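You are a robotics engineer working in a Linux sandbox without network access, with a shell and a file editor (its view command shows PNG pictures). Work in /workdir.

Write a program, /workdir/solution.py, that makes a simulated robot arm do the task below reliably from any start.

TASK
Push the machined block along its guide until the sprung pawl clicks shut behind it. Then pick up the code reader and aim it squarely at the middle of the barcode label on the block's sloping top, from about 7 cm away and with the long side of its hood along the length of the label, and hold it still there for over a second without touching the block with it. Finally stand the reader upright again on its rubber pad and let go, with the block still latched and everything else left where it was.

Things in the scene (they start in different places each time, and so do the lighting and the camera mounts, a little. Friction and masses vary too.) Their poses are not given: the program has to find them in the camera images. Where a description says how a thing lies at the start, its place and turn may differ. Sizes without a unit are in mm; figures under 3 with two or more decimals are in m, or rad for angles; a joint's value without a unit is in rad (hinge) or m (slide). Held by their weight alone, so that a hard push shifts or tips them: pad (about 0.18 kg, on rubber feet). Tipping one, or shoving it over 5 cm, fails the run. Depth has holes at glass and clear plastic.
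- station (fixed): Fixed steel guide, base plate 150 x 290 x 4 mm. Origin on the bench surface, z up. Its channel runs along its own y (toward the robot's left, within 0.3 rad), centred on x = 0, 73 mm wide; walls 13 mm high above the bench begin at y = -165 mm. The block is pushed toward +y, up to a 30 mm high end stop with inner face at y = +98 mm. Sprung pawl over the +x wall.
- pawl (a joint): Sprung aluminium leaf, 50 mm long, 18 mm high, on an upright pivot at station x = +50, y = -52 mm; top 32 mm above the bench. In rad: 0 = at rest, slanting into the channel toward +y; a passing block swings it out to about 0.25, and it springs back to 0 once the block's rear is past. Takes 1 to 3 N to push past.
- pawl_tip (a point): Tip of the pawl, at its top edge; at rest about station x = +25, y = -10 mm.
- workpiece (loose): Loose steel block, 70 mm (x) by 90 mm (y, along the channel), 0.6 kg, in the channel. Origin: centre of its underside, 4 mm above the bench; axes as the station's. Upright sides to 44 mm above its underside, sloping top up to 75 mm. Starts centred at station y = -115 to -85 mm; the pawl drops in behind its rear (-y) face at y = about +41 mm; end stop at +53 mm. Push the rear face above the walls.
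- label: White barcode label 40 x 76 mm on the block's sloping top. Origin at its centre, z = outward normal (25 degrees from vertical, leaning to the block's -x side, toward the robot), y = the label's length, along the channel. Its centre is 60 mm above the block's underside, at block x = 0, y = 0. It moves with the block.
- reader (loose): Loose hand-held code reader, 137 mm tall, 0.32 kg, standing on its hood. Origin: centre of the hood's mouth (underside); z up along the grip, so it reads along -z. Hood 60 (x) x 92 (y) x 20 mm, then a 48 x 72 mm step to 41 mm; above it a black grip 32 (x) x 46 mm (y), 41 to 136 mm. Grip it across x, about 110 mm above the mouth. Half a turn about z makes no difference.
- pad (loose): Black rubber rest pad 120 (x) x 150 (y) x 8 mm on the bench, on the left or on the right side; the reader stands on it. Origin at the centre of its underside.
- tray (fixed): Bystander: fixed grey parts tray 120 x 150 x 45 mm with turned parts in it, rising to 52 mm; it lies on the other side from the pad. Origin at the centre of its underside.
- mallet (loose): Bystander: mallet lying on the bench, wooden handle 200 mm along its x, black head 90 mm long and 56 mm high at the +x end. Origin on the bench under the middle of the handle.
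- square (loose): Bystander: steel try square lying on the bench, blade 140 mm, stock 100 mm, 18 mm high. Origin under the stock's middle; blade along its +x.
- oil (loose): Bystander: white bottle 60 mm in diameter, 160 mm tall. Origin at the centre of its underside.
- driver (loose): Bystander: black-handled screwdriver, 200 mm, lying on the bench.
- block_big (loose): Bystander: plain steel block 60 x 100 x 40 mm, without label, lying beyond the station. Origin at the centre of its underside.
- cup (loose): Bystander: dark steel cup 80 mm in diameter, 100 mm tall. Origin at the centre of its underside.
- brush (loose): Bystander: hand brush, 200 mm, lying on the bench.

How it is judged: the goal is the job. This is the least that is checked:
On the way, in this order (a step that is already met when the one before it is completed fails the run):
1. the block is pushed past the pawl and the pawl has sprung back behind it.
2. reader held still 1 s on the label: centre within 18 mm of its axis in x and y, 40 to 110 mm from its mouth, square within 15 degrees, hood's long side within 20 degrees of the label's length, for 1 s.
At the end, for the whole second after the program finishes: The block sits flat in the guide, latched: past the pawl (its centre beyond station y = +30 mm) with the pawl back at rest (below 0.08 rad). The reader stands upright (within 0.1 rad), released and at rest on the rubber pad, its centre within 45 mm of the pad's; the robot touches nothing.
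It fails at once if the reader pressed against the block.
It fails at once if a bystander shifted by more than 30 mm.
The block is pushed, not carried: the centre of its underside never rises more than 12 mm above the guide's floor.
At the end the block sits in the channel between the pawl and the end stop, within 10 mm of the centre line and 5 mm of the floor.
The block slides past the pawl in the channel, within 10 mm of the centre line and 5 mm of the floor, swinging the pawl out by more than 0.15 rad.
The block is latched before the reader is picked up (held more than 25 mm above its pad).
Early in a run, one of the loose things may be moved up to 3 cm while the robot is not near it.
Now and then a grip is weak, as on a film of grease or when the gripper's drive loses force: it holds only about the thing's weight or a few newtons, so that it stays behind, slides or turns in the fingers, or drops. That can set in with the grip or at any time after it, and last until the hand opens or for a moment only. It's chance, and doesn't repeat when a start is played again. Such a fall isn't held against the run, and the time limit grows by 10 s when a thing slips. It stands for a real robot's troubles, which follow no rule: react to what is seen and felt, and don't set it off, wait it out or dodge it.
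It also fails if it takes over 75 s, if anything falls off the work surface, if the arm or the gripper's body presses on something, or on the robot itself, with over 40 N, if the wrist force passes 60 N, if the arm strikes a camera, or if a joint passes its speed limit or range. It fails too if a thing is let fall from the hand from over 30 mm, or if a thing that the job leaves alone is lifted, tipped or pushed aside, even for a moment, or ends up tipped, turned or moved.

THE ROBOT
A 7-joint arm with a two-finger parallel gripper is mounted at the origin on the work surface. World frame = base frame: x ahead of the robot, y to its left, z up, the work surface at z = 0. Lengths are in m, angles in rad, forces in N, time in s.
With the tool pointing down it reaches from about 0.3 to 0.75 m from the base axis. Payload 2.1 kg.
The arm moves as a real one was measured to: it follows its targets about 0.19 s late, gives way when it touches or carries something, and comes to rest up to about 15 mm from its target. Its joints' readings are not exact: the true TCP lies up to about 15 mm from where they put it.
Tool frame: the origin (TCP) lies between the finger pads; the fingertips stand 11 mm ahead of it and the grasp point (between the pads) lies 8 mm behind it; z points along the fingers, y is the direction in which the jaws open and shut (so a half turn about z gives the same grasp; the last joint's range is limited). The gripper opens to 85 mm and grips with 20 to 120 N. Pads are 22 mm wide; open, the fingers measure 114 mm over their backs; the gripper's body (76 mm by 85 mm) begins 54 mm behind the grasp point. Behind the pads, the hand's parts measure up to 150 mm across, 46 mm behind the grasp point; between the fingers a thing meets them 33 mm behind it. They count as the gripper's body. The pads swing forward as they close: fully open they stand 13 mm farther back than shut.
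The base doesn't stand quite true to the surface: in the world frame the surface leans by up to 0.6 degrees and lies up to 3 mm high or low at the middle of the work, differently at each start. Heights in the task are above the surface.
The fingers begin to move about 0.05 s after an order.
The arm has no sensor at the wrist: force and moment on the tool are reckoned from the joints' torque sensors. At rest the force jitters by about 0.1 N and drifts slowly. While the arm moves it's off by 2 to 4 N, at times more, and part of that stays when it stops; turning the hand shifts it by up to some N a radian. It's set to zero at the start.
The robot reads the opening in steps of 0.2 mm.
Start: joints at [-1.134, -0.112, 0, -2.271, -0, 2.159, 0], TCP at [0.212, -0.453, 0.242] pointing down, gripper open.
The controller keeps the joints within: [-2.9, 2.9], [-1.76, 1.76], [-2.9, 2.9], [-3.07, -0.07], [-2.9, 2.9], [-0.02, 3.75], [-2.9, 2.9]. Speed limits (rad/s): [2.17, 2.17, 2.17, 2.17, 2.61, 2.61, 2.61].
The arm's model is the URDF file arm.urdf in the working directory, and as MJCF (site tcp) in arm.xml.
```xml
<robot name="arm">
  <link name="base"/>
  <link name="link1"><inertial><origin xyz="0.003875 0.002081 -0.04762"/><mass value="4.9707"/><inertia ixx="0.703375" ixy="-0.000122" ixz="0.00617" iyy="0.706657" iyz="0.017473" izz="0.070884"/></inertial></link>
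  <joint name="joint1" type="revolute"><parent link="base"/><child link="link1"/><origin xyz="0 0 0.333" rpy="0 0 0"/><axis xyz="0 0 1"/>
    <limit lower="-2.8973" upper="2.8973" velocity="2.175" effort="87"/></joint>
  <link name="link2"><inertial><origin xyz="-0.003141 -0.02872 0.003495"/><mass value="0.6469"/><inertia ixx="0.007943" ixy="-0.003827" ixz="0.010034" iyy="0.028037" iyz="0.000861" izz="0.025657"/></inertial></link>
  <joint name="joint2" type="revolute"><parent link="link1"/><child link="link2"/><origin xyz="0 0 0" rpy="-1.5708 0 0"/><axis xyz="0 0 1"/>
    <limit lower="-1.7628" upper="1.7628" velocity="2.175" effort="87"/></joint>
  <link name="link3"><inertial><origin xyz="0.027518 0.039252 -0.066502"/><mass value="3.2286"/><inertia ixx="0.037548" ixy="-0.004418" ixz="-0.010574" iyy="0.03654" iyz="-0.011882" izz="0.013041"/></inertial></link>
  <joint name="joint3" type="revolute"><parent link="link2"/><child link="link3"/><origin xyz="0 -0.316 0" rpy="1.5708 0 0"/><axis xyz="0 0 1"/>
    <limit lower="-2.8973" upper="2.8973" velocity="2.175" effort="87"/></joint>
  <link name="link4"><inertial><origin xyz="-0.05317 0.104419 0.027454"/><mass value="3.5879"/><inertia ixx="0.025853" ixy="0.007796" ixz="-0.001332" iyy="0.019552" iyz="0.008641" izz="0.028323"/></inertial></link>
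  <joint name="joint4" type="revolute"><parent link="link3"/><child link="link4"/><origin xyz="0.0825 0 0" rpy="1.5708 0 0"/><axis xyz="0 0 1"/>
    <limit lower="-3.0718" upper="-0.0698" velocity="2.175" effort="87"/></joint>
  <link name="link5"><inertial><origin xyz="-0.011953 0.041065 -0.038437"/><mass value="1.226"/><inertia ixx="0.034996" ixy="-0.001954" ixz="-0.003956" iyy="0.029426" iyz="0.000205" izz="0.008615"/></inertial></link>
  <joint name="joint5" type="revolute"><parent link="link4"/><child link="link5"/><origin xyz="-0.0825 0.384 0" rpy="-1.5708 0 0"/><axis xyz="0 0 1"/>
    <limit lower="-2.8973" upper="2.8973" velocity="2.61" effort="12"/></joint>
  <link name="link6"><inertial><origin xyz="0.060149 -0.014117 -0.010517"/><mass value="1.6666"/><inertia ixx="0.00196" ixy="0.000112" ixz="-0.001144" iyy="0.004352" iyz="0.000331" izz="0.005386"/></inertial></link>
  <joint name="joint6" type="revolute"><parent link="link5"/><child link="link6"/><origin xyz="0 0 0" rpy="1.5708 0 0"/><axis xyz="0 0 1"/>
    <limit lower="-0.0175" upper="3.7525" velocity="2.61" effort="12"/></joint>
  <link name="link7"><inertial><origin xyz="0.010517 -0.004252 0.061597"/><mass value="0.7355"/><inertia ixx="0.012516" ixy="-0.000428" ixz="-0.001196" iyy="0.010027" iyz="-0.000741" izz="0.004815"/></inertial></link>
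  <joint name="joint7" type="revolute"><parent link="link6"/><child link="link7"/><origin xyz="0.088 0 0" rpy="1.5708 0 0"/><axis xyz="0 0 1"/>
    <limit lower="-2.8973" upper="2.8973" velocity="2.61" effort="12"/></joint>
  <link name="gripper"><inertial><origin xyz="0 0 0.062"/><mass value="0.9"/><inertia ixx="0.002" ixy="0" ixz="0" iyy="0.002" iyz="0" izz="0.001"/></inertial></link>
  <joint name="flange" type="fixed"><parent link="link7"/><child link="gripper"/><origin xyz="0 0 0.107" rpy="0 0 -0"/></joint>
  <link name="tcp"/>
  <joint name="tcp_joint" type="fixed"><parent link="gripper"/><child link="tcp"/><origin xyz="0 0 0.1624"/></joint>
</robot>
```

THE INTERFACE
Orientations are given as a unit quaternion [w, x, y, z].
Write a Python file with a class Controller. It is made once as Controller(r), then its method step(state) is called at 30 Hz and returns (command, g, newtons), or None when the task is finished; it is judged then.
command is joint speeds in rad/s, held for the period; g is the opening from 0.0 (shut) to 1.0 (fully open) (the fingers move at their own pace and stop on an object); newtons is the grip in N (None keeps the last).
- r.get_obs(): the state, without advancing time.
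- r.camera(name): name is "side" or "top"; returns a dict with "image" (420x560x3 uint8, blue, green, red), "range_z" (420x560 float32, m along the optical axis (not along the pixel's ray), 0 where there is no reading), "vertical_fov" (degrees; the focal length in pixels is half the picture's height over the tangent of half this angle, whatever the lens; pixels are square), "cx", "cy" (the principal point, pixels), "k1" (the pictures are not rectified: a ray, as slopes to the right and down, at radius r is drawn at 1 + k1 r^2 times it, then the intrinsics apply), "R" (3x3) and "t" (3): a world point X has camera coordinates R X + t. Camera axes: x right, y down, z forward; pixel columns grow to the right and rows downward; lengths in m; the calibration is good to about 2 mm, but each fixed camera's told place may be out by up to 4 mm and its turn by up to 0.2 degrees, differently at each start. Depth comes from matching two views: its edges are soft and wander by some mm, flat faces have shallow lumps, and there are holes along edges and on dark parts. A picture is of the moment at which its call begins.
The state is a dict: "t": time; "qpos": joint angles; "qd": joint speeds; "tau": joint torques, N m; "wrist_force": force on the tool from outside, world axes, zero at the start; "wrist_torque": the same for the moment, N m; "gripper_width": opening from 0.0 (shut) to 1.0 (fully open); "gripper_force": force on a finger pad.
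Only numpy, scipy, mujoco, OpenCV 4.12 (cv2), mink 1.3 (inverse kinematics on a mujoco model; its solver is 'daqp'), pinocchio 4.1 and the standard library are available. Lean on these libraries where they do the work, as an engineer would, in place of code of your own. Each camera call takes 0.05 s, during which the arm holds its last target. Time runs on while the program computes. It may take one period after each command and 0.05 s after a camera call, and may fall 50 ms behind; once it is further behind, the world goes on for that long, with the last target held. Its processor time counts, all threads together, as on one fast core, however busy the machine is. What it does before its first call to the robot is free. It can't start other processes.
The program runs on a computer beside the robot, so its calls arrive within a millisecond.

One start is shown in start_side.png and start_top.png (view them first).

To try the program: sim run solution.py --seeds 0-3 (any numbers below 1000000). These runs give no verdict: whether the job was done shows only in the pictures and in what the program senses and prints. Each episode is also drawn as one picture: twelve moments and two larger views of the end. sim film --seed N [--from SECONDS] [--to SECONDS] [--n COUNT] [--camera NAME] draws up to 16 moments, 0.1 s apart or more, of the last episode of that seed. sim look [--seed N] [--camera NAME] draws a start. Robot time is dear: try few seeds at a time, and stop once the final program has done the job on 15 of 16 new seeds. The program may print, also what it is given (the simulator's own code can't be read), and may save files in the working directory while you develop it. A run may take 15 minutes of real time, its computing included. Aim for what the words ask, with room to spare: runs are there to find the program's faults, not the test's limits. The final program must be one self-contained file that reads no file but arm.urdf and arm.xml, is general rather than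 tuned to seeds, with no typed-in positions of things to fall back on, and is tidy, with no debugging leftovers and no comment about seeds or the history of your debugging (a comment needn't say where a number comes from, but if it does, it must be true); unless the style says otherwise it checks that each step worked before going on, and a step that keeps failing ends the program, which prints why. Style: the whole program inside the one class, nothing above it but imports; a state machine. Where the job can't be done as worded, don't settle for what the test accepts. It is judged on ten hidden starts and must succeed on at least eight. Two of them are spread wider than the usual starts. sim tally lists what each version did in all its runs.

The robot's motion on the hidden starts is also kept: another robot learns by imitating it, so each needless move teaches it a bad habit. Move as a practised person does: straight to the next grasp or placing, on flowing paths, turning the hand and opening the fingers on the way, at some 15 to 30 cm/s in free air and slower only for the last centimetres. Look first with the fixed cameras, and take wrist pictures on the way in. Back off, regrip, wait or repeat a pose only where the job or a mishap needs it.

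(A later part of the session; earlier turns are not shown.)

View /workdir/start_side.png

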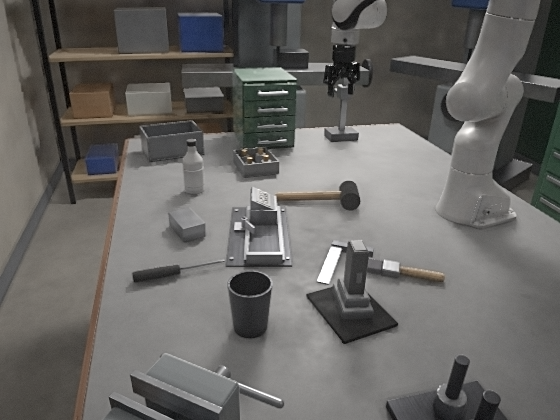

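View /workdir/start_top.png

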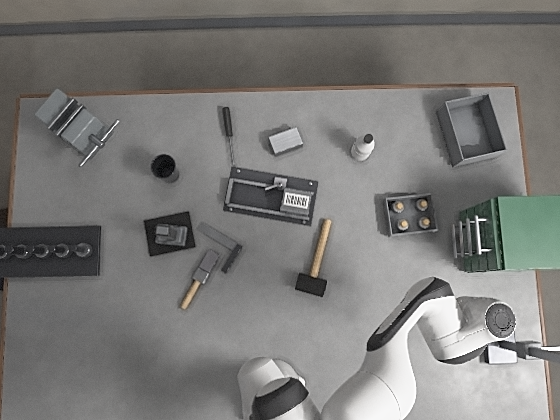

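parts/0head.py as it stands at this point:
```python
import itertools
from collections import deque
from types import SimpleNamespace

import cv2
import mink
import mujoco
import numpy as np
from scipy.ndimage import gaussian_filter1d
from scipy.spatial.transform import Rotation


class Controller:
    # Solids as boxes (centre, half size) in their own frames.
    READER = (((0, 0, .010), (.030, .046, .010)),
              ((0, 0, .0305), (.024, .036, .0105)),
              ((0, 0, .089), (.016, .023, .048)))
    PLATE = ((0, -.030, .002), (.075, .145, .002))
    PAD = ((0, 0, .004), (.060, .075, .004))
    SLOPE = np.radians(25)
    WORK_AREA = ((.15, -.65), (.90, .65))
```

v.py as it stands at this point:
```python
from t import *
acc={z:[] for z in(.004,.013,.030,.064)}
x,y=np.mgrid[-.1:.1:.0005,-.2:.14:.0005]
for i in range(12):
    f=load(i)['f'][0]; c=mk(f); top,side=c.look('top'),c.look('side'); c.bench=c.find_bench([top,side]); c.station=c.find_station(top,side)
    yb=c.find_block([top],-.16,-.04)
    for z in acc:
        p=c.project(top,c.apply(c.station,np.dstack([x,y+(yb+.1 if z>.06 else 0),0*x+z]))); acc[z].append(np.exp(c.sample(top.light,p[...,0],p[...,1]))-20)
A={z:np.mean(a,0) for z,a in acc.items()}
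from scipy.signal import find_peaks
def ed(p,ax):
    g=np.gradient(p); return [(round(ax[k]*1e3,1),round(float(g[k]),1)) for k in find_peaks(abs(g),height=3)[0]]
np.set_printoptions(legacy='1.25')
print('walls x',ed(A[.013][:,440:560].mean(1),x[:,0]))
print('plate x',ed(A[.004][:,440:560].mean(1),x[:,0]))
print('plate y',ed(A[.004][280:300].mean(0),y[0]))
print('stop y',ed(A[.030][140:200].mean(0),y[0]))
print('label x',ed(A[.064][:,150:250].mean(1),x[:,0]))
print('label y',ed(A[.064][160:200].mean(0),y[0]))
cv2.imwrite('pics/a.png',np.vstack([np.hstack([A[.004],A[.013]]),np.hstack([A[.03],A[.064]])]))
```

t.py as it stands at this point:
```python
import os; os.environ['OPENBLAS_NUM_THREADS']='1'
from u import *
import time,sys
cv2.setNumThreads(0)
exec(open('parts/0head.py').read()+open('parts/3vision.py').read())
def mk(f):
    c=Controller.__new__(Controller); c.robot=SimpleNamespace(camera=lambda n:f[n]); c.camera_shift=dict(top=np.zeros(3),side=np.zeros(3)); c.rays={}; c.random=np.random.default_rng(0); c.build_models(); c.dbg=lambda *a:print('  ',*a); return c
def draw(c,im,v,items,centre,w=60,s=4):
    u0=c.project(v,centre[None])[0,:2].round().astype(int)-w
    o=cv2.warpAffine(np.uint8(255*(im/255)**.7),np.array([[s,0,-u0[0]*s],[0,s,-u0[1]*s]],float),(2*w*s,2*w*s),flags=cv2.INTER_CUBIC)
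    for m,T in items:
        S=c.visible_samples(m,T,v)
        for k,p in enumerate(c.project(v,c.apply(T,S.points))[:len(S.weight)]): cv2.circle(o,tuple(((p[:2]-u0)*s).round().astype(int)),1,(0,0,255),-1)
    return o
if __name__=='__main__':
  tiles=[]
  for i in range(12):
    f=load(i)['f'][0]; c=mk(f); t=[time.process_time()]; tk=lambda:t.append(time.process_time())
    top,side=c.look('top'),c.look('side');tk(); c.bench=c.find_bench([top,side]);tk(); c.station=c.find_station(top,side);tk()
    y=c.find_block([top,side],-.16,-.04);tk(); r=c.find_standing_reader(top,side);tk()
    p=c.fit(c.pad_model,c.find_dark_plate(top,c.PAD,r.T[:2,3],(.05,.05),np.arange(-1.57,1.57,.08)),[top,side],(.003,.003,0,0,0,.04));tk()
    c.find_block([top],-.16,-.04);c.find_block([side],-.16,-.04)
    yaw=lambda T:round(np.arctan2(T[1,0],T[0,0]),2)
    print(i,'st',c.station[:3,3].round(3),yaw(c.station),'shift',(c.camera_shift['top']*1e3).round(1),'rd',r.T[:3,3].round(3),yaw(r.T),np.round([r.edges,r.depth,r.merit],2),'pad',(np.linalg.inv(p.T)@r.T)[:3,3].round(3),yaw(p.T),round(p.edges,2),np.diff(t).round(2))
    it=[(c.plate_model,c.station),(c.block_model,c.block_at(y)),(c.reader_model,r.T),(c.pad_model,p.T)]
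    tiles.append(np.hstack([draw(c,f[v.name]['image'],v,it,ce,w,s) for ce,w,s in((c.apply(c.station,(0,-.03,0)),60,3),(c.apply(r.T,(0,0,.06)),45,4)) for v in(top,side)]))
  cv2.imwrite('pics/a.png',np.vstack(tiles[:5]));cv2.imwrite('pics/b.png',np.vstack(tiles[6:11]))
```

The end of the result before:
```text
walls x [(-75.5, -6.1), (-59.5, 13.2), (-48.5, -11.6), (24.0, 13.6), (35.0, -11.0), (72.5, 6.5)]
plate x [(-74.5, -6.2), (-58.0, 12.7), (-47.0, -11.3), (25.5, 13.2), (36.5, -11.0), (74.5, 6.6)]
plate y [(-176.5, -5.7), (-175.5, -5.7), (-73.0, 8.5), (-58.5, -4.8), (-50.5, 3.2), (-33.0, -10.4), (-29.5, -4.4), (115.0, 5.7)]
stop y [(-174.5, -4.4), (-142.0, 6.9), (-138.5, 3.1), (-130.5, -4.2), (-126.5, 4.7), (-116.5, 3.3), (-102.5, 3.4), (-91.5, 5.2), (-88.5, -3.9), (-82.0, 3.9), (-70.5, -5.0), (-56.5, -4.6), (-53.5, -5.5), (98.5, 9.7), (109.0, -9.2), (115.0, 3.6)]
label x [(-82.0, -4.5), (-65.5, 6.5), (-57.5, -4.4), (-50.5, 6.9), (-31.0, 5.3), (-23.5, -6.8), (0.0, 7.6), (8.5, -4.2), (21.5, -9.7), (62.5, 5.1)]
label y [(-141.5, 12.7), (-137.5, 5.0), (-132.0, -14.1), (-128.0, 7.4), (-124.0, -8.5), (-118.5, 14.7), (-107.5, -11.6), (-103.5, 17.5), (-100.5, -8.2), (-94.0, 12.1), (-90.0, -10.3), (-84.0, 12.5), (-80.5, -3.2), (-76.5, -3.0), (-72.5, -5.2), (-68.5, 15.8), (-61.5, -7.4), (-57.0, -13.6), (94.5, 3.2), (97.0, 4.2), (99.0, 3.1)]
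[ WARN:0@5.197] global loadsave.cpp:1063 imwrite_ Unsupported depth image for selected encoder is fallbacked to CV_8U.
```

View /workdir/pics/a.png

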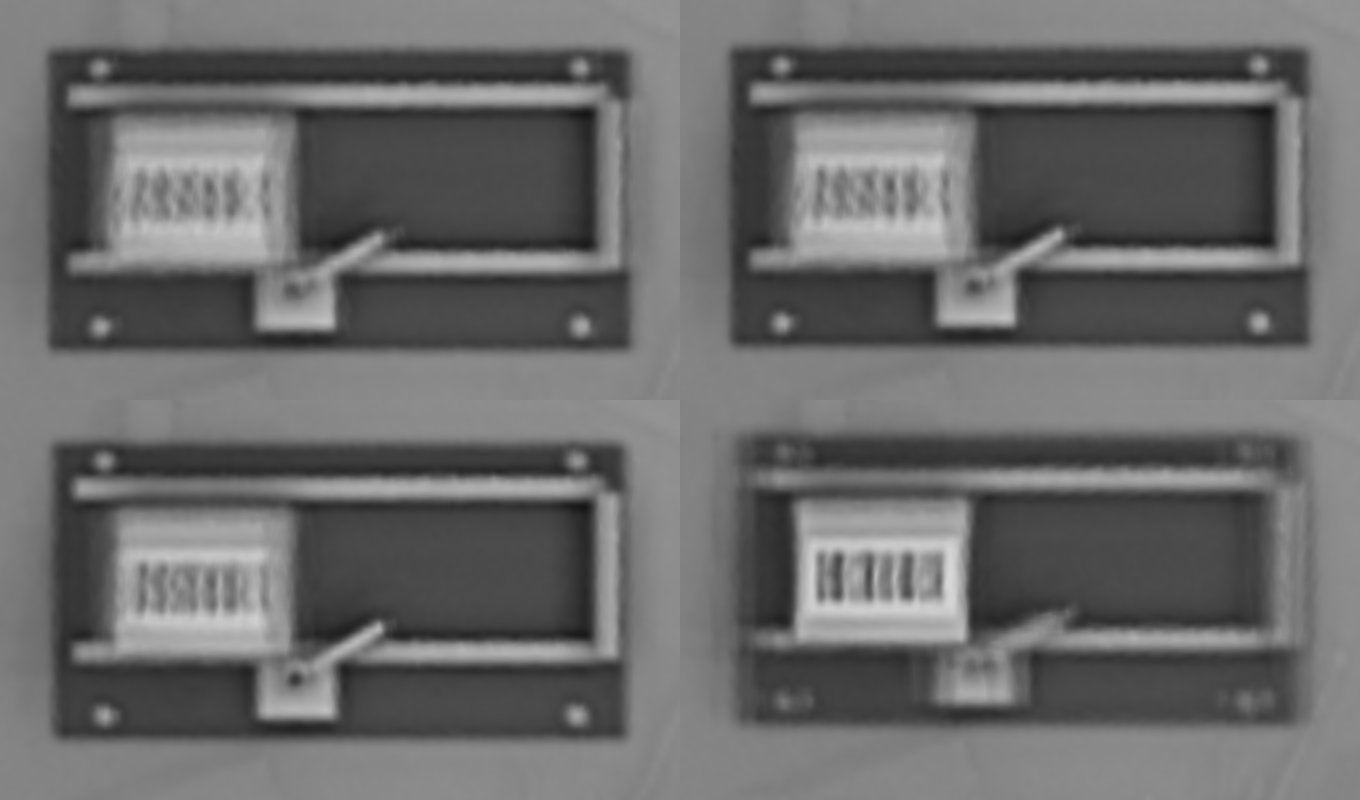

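```bash
cd /workdir; sed -i 's/PLATE = ((0, -.030/PLATE = ((.012, -.030/' parts/0head.py
cat > parts/2motion.py <<'E'
    # ------------------------------------------------------------------ motion

    def build_arm(self):
        model = mujoco.MjModel.from_xml_path("arm.xml")
        self.arm = mink.Configuration(model)
        self.tool_task = mink.FrameTask("tcp", "site", position_cost=1., orientation_cost=.3, lm_damping=1.)
        self.elbow_task = mink.PostureTask(model, cost=np.array([1, 1, 4, 1, 1, 1, 1]) * 1e-3, gain=.01)
        self.elbow_task.set_target(np.array([0, 0, 0, -2.1, 0, 2.1, 0]))
        self.joint_limits = [mink.ConfigurationLimit(model, min_distance_from_limits=.08)]

    def forward(self, q):
        self.arm.update(q)
        return self.arm.get_transform_frame_to_world("tcp", "site").as_matrix()

    def inverse(self, T, q, iterations=2):
        self.arm.update(q)
        self.tool_task.set_target(mink.SE3.from_matrix(T))
        for _ in range(iterations):
            change = mink.solve_ik(self.arm, [self.tool_task, self.elbow_task], 1., "daqp",
                                   damping=1e-5, limits=self.joint_limits)
            self.arm.integrate_inplace(change, 1.)
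        return self.arm.q

    def path(self, goal, via=(), slow_out=0., slow_in=0., slow=.05, turning=(0., 0.), start=None):
        """Tool poses, one per period, along a rounded path through the via points to the goal.

        The first slow_out and last slow_in metres are taken slowly. The hand turns on the way,
        except over the lengths that turning gives for the two ends."""
        start = self.wanted if start is None else start
        knots = np.array([start[:3, 3], *via, goal[:3, 3]])
        u = np.linspace(0, 1, 25)[:, None]
        line = [knots[:1]]
        for i in range(1, len(knots) - 1):
            back, on = (leg * min(share, .12 / (np.linalg.norm(leg) + 1e-9)) for leg, share in (
                (knots[i - 1] - knots[i], .7 if i == 1 else .5),
                (knots[i + 1] - knots[i], .7 if i == len(knots) - 2 else .5)))
            line.append(knots[i] + (1 - u) ** 2 * back + u ** 2 * on)
        line = np.vstack([*line, knots[-1]])
        arc = np.r_[0, np.cumsum(np.linalg.norm(np.diff(line, axis=0), axis=1) + 1e-6)]
        length, turn = arc[-1], self.turn_between(start, goal)
        first, last = min(turning[0], .3 * length), length - min(turning[1], .5 * length)
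        turning_speed = self.TURN_RATE * (last - first) / (np.linalg.norm(turn) + 1e-6)
        marks = [0.]
        while (s := marks[-1]) < length:
            room = min(s - slow_out if slow_out else 1, length - slow_in - s if slow_in else 1)
            speed = min(self.CRUISE, np.sqrt(slow ** 2 + 1.5 * max(room, 0)))
            marks.append(min(length, s + self.DT * (min(speed, turning_speed) if first <= s < last else speed)))
        marks = np.pad(marks, 6, mode="edge")
        track = np.c_[(*(np.interp(marks, arc, c) for c in line.T), np.interp(marks, (first, last), (0, 1)))]
        track = gaussian_filter1d(track, 3, axis=0, mode="nearest", radius=6)
        poses = np.tile(np.eye(4), (len(track), 1, 1))
        poses[:, :3, :3] = Rotation.from_rotvec(track[:, 3:] * turn).as_matrix() @ start[:3, :3]
        poses[:, :3, 3] = track[:, :3]
        return poses

E
cat > parts/probe.py <<'E'
    DT=1/30; CRUISE=.27; TURN_RATE=1.
    def __init__(s,r):
        cv2.setNumThreads(0)
        s.robot=r; s.camera_shift=dict(top=np.zeros(3),side=np.zeros(3)); s.rays={}; s.random=np.random.default_rng(0); s.build_models(); s.build_arm(); s.g=s.run(); s.log=[]; s.shots=[]; s.dbg=print
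    def step(s,st):
        s.st=st; return next(s.g,None)
    def go(s,P,g):
        for T in P:
            q=s.inverse(T,s.q); v=(q-s.q)*30; s.q=q; s.wanted=T; s.log.append((s.st,q)); yield v,g,40
    def run(s):
        import pickle,time
        f0={n:s.robot.camera(n) for n in('top','side')}
        top,side=s.look('top'),s.look('side'); s.bench=s.find_bench([top,side]); s.station=s.find_station(top,side); r=s.find_standing_reader(top,side).T
        s.q=s.st['qpos'].copy(); s.wanted=s.forward(s.q)
        D=np.eye(4); D[:3,:3]=[[0,-1,0],[-1,0,0],[0,0,-1]]
        if r[1,3]>0: D=D@s.pose(turn=(0,0,np.pi))
        print(s.turn_between(s.wanted,s.station@D))
        for T,g in((s.station@s.pose((0,-.19,.2),(.2,0,0))@D,0),(s.station@s.pose((0,-.19,.13),(.2,0,0))@D,0),(s.station@s.pose((0,0,.13),(.2,0,0))@D,0),(s.station@s.pose((0,0,.25))@D,1),(r@s.pose((0,0,.2))@D,1),(s.block_at(.05)@s.label_on_block@s.pose((0,0,.175))@D,.4)):
            yield from s.go(s.path(T),g); yield from s.go([T]*25,g)
            s.shots.append((s.st,{n:s.robot.camera(n) for n in('top','side')}))
        fn='data/p_%d.pkl'%time.time_ns(); pickle.dump((f0,s.log,s.shots),open(fn,'wb')); print(fn)
E
cat parts/0head.py parts/probe.py parts/2motion.py parts/3vision.py > probe.py; sim run probe.py --seeds 1-3 | tee o.txt;  awk '/^seed/{s=$2+0} /data\/p_/{print "mv",$1,"data/p" s ".pkl"}' o.txt | sh; python -c "import matplotlib"
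```

```text
seed 1: ran (15.77 s, 0.23 s of it while the program computed)
  peaks (forces smoothed over 0.04 s; joint_speed as a share of its limit): {'wrist_N': 1.74, 'joint_speed': 0.29}
  printed:
    [-0.00175763  0.00971564 -0.16883493]
    data/p_1799188540033736590.pkl
seed 2: ran (17.63 s, 0.2 s of it while the program computed)
  peaks (forces smoothed over 0.04 s; joint_speed as a share of its limit): {'wrist_N': 1.87, 'joint_speed': 0.32}
  printed:
    [-2.16427059e-03 -1.30178128e-02  2.45554009e+00]
    data/p_1799188542721698115.pkl
seed 3: ran (16.66 s, 0.12 s of it while the program computed)
  peaks (forces smoothed over 0.04 s; joint_speed as a share of its limit): {'wrist_N': 1.84, 'joint_speed': 0.44}
  printed:
    [-0.01307343 -0.00439395  2.76008722]
    data/p_1799188540632632937.pkl
seed 1 drawn, picture: /workdir/pics/film_15_1.png
seed 2 drawn, picture: /workdir/pics/film_15_2.png
seed 3 drawn, picture: /workdir/pics/film_15_3.png
3 run
Traceback (most recent call last):
  File "<string>", line 1, in <module>
    import matplotlib
ModuleNotFoundError: No module named 'matplotlib'
```

```bash
cd /workdir; sed -i "s#open('parts/3vision.py').read())#open('parts/2motion.py').read()+open('parts/3vision.py').read())#; s/c.build_models();/c.build_models(); c.build_arm();/" t.py
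cat > v.py <<'E'
from t import *
np.set_printoptions(precision=1,suppress=True,linewidth=200)
rows=[]
for i in(1,2,3):
    f0,log,shots=pickle.load(open(f'data/p{i}.pkl','rb')); c=mk(f0)
    top,side=c.look('top'),c.look('side'); c.bench=c.find_bench([top,side]); c.station=c.find_station(top,side)
    if i==2:
      for k in range(6,len(log),7):
        st,q=log[k]; qd=log[k-6][1]
        print(round(st['t'],2),'v',round(np.linalg.norm(c.forward(q)[:3,3]-c.forward(log[k-1][1])[:3,3])*30,2),(c.forward(st['qpos'])-c.forward(qd))[:3,3]*1e3,(st['qpos']-qd)*1e3,st['wrist_force'],round(st['gripper_width'],2),round(st['gripper_force'],1))
    t=[]
    for st,f in shots:
        c.robot=SimpleNamespace(camera=lambda n:f[n]); v=c.look('side'); T=c.forward(st['qpos'])
        m=c.solid_model([c.corners(((0,0,-.008),(.011,.007,.019))),c.corners(((0,0,-.112),(.038,.0425,.05)))])
        t.append(draw(c,f['side']['image'],v,[(m,T)],c.apply(T,(0,0,-.07)),56,4))
    rows.append(np.hstack([t[k] for k in(1,2,4,5)]))
cv2.imwrite('pics/a.png',np.vstack(rows))
E
python v.py
```

View /workdir/pics/a.png

```text
0.6 v 0.06 [-0.  0. -0.] [-0.6  0.   0.6 -0.   0.1 -0.  -0.1] [ 0.2 -0.4 -0. ] 0.78 0.0
0.83 v 0.14 [-3.3 -1.9  0.6] [-7.6  2.2  2.5  4.9 -6.8 -5.7 10.9] [-3.1 -3.2  0.9] 0.36 0.0
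1.07 v 0.14 [-6.  -2.7  1.2] [ -9.9   5.9   3.5  13.2 -19.8 -20.3  40.9] [-2.2 -1.7  0.5] 0.0 0.0
1.3 v 0.14 [-4.7 -1.   1.7] [ -7.4   2.2   5.2  10.8 -21.5 -21.9  50.9] [-1.4 -1.   0.5] 0.0 0.0
1.53 v 0.14 [-5.6 -0.5  2.2] [ -7.9  -2.9   4.6   6.3 -21.6 -20.9  51.3] [-0.2 -1.   0.2] 0.0 0.0
1.77 v 0.14 [-7.4  1.2  0.9] [ -8.1 -10.    4.2  -5.7 -21.3 -14.7  50.8] [-0.7 -0.6 -2. ] 0.0 0.0
2.0 v 0.14 [-9.9  3.4 -0.4] [ -7.7 -19.7   4.  -20.9 -21.   -7.7  50.4] [-1.2  0.7  0.2] 0.0 0.0
2.23 v 0.14 [-10.6   3.1   0.2] [ -7.3 -24.8   3.5 -27.1 -20.4  -1.8  49.9] [-2.3  2.2 -0.4] 0.0 0.0
2.47 v 0.14 [-10.2   1.7  -0. ] [ -6.6 -27.    3.3 -32.7 -19.7   9.6  49.4] [-0.8 -0.1 -1.1] 0.0 0.0
2.7 v 0.14 [-9.2  0.1 -0.7] [ -5.7 -28.6   3.3 -39.6 -18.9  25.3  48.9] [-0.4 -1.   1.4] 0.0 0.0
2.93 v 0.13 [-9.2 -0.1 -0.9] [ -5.1 -30.8   2.9 -44.5 -16.5  30.8  47.7] [-2.2  0.1 -1.2] 0.0 0.0
3.17 v 0.02 [-8.6  0.8 -0.5] [ -4.5 -33.2   1.8 -48.4  -5.6  32.9  47.2] [-2.3  0.5 -0.3] 0.0 0.0
3.4 v 0.0 [-4.2  2.  -2.2] [ -3.7 -20.5   4.8 -36.9  -0.1  31.2  35.2] [ 0.6  0.8 -0.4] 0.0 0.0
3.63 v 0.0 [-2.3  1.2 -2.8] [-13.9 -11.6  15.8 -26.6  -3.   26.9  20.5] [-0.9 -0.6  1.7] 0.0 0.0
3.87 v 0.0 [-2.5  0.4 -2.3] [-18.5 -11.2  19.6 -24.8  -5.8  25.3  18.6] [-1.9  0.3  2.2] 0.0 0.0
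4.1 v 0.0 [-2.6  0.2 -2.5] [-18.4 -10.9  20.  -24.6  -8.4  25.3  19.4] [-0.6 -0.1  2.2] 0.0 0.0
4.43 v 0.12 [-2.8 -0.  -2.7] [-17.2 -10.6  19.  -24.3 -10.9  25.4  20.2] [0.1 0.9 3.5] 0.0 0.0
4.67 v 0.18 [-4.   0.5  4. ] [-18.4 -15.3  19.2 -10.5 -14.4  -3.9  22.8] [-1.3  0.6  2.3] 0.0 0.0
4.9 v 0.0 [-4.   0.1  9. ] [-18.5 -16.6  17.9   3.3 -20.8 -28.9  27. ] [-1.6 -0.5 -0.7] 0.0 0.0
5.13 v 0.0 [-4.2  0.2 -4.4] [-18.6   9.7  18.3   4.7 -23.  -13.5  24.6] [-1.1 -0.5  0. ] 0.0 0.0
5.37 v 0.0 [-3.5  0.1 -4.5] [-19.2  10.   19.4   4.6 -22.8 -10.6  24.7] [-2.5  0.2  1.8] 0.0 0.0
5.6 v 0.0 [-3.4  0.1 -4.6] [-19.1  10.2  19.5   4.5 -22.7 -10.   24.8] [-2.7  0.3  1.8] 0.0 0.0
5.93 v 0.01 [-3.5  0.1 -4.8] [-17.2  10.4  17.4   4.4 -21.9  -9.7  24.2] [-2.9  0.2  2.7] 0.0 0.0
6.17 v 0.22 [-3.  -0.1 -4.8] [-19.4  11.9  19.6   6.5 -21.9 -10.5  23.2] [-1.9 -0.7  1.5] 0.0 0.0
6.4 v 0.27 [  0.1 -10.   -5.5] [-22.6  33.    7.8  37.2 -15.1 -24.2 -12.9] [-1.7 -1.9  1.5] 0.0 0.0
6.63 v 0.26 [ 4.8 -7.8 -6.4] [-14.4  42.1   4.6  47.5 -14.7 -27.  -18.9] [-1.8 -1.5  1.4] 0.0 0.0
6.87 v 0.06 [ 4.7 -3.6 -5.2] [ -8.6  34.6   4.4  39.2 -15.6 -24.8 -16.6] [-1.1  1.2  0.6] 0.0 0.0
7.1 v 0.0 [ 3.3  1.1 -4.5] [ -2.5  26.2   5.9  28.5 -16.7 -20.   -8.8] [-2.4 -0.4 -0.2] 0.0 0.0
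7.33 v 0.0 [ 2.5 -0.8 -4.7] [-11.3  25.1  11.2  25.9 -17.8 -18.2  -5. ] [-2.1  1.4 -1.1] 0.0 0.0
7.57 v 0.0 [ 2.1 -2.9 -4.8] [-20.   25.4  16.1  25.8 -18.9 -17.7  -2.7] [-2.8  1.4 -0.3] 0.0 0.0
7.8 v 0.0 [ 2.1 -2.8 -5. ] [-21.6  25.7  17.9  25.6 -19.3 -17.2  -0.6] [-2.   1.4 -1.2] 0.0 0.0
8.13 v 0.08 [ 2.2 -2.5 -5.1] [-19.8  25.6  16.8  25.5 -19.4 -16.7   1.4] [-1.7  0.7 -0. ] 0.19 0.0
8.37 v 0.26 [ 4.5 -2.4 -8.6] [-22.   32.6  17.9  21.4   0.3   2.1 -16.1] [-1.8  0.1 -1.5] 0.59 0.0
8.6 v 0.17 [  5.8   0.1 -18.7] [-26.2  44.6  21.1   5.6  27.7  35.  -41. ] [-0.2 -0.4 -1.2] 0.97 0.0
8.83 v 0.0 [ 5.7  4.8 -7.8] [-20.3  13.8  19.8  -7.3  33.2  33.2 -33.4] [-1.1  1.   2.2] 1.0 0.0
9.07 v 0.0 [ 2.5  4.  -0.3] [-18.5  -4.6  18.2 -10.5  24.5  20.4 -23.3] [-1.4  1.8 -1. ] 1.0 0.0
9.3 v 0.0 [ 1.3  1.2 -1.1] [-21.3  -3.5  16.4 -10.5  22.4  18.2 -22.9] [-1.  -0.4 -1.3] 1.0 0.0
9.53 v 0.0 [ 1.3  1.4 -1.1] [-20.9  -3.5  16.6 -10.5  21.9  18.1 -22.5] [-1.8 -1.2 -0.2] 1.0 0.0
9.87 v 0.01 [ 1.3  1.5 -1.2] [-18.5  -3.4  14.5 -10.5  21.3  18.1 -22.1] [-1.9 -0.3  0.3] 1.0 0.0
10.1 v 0.22 [ 1.8  1.3 -1.1] [-20.7  -1.7  16.7  -8.1  20.7  16.9 -22.1] [-0.6 -1.5 -1.3] 1.0 0.0
10.33 v 0.27 [ 7.7 -6.1 -3.6] [-19.6  29.    3.8  26.7  18.3   0.6 -33. ] [-0.6 -1.1 -0.3] 1.0 0.0
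10.57 v 0.27 [ 9.1 -2.3 -4.9] [-11.8  45.4   2.1  46.6  12.6 -21.5 -31.4] [-0.4 -1.3 -1.8] 1.0 0.0
10.8 v 0.27 [ 6.6  0.2 -2.9] [ -8.1  36.8   3.2  40.7   6.5 -25.3 -26.8] [-0.1 -0.8  1.7] 1.0 0.0
11.03 v 0.27 [ 4.3 -1.3 -2.3] [ -9.6  27.3   2.3  30.1   3.9 -22.6 -27.8] [-0.8 -0.8 -1.1] 1.0 0.0
11.27 v 0.27 [ 0.5 -2.6  0.1] [-10.6   8.7   2.   13.9   9.2 -20.3 -30.7] [-0.1  0.6  0.5] 1.0 0.0
11.5 v 0.27 [-6.6 -5.2  1.2] [-11.2 -20.3   2.  -18.1  23.4 -10.  -36.6] [-0.6 -1.2  0.1] 1.0 0.0
11.73 v 0.27 [-9.4 -8.9  1.7] [-12.3 -36.3   2.  -37.4  27.6  -2.6 -38.9] [-0.5  1.1 -1. ] 1.0 0.0
11.97 v 0.21 [ -8.6 -10.5   2.3] [-14.  -44.5   2.  -49.9  29.   11.1 -39.7] [-0.6 -0.4 -0.1] 1.0 0.0
12.2 v 0.01 [-7.5 -8.8  1.2] [-14.1 -46.    2.6 -61.1  29.7  33.2 -38.4] [-1.1 -0.8 -1.5] 1.0 0.0
12.43 v 0.0 [-7.4 -0.3 -2.3] [-15.5 -20.9  15.1 -39.8  22.   32.2 -22.5] [-2.  -0.8 -0.7] 1.0 0.0
12.67 v 0.0 [-2.1 -2.5 -2.4] [-23.3 -13.   16.7 -29.5  14.7  27.6 -17.6] [-2.2 -1.   0.6] 1.0 0.0
12.9 v 0.0 [-1.1 -2.6 -2.4] [-23.8 -11.1  17.9 -27.    7.9  26.5 -13.2] [-2.6 -0.2  0.2] 1.0 0.0
13.23 v 0.01 [-0.5 -2.6 -3. ] [-16.1  -9.5  11.3 -25.3   1.7  26.   -9. ] [-3.1 -0.3  0.2] 1.0 0.0
13.47 v 0.19 [ 0.3 -2.7 -3.4] [-21.9  -6.7  17.8 -22.8  -4.   24.8  -4.4] [-3.5  0.   0. ] 0.66 0.0
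13.7 v 0.27 [ 3.   8.8 -6. ] [ -6.2  38.7  13.1  37.2  -1.1 -10.   17. ] [-2.2  0.8 -0.8] 0.4 0.0
13.93 v 0.27 [ 8.1 15.9 -7.1] [  3.7  71.5   5.5  79.9   9.6 -35.   21.4] [-0.6  2.5 -0.8] 0.4 0.0
14.17 v 0.27 [10.7 11.9 -5.3] [ -0.6  67.6   3.9  76.7  13.  -37.8  18.3] [ 0.6  1.  -0.2] 0.4 0.0
14.4 v 0.27 [ 9.7  9.4 -4.9] [  0.3  60.3   4.1  65.8  14.9 -35.   19.2] [-1.   1.3  0.4] 0.4 0.0
14.63 v 0.27 [ 8.8  6.9 -5. ] [  1.3  54.2   4.5  56.1  16.7 -31.7  19.8] [-0.7  0.8 -0.4] 0.4 0.0
14.87 v 0.27 [ 7.7  4.6 -4.8] [  2.6  47.3   5.1  47.4  18.4 -29.3  20.2] [-0.6  1.3  0.7] 0.4 0.0
15.1 v 0.19 [ 6.1  3.1 -4.4] [  3.9  38.4   6.5  38.3  20.  -27.8  21.2] [-1.8  1.4 -0.9] 0.4 0.0
15.33 v 0.01 [ 3.3  0.9 -4.5] [  1.1  27.7   8.5  27.9  20.4 -28.6  21.7] [-1.1  0.4 -1.8] 0.4 0.0
15.57 v 0.0 [ 2.2 -1.9 -5. ] [ -0.2  23.7   1.9  20.3  15.5 -19.5  13.1] [-2.8  3.   1.9] 0.4 0.0
15.8 v 0.0 [ 2.3 -1.5 -4.8] [  5.8  23.   -4.5  19.2  10.8 -17.   13.8] [-2.7  2.4  0.2] 0.4 0.0
16.03 v 0.0 [ 2.4 -0.5 -4.7] [ 11.6  22.7  -8.7  19.4   6.4 -17.4  16.6] [-3.   2.   2.1] 0.4 0.0
```

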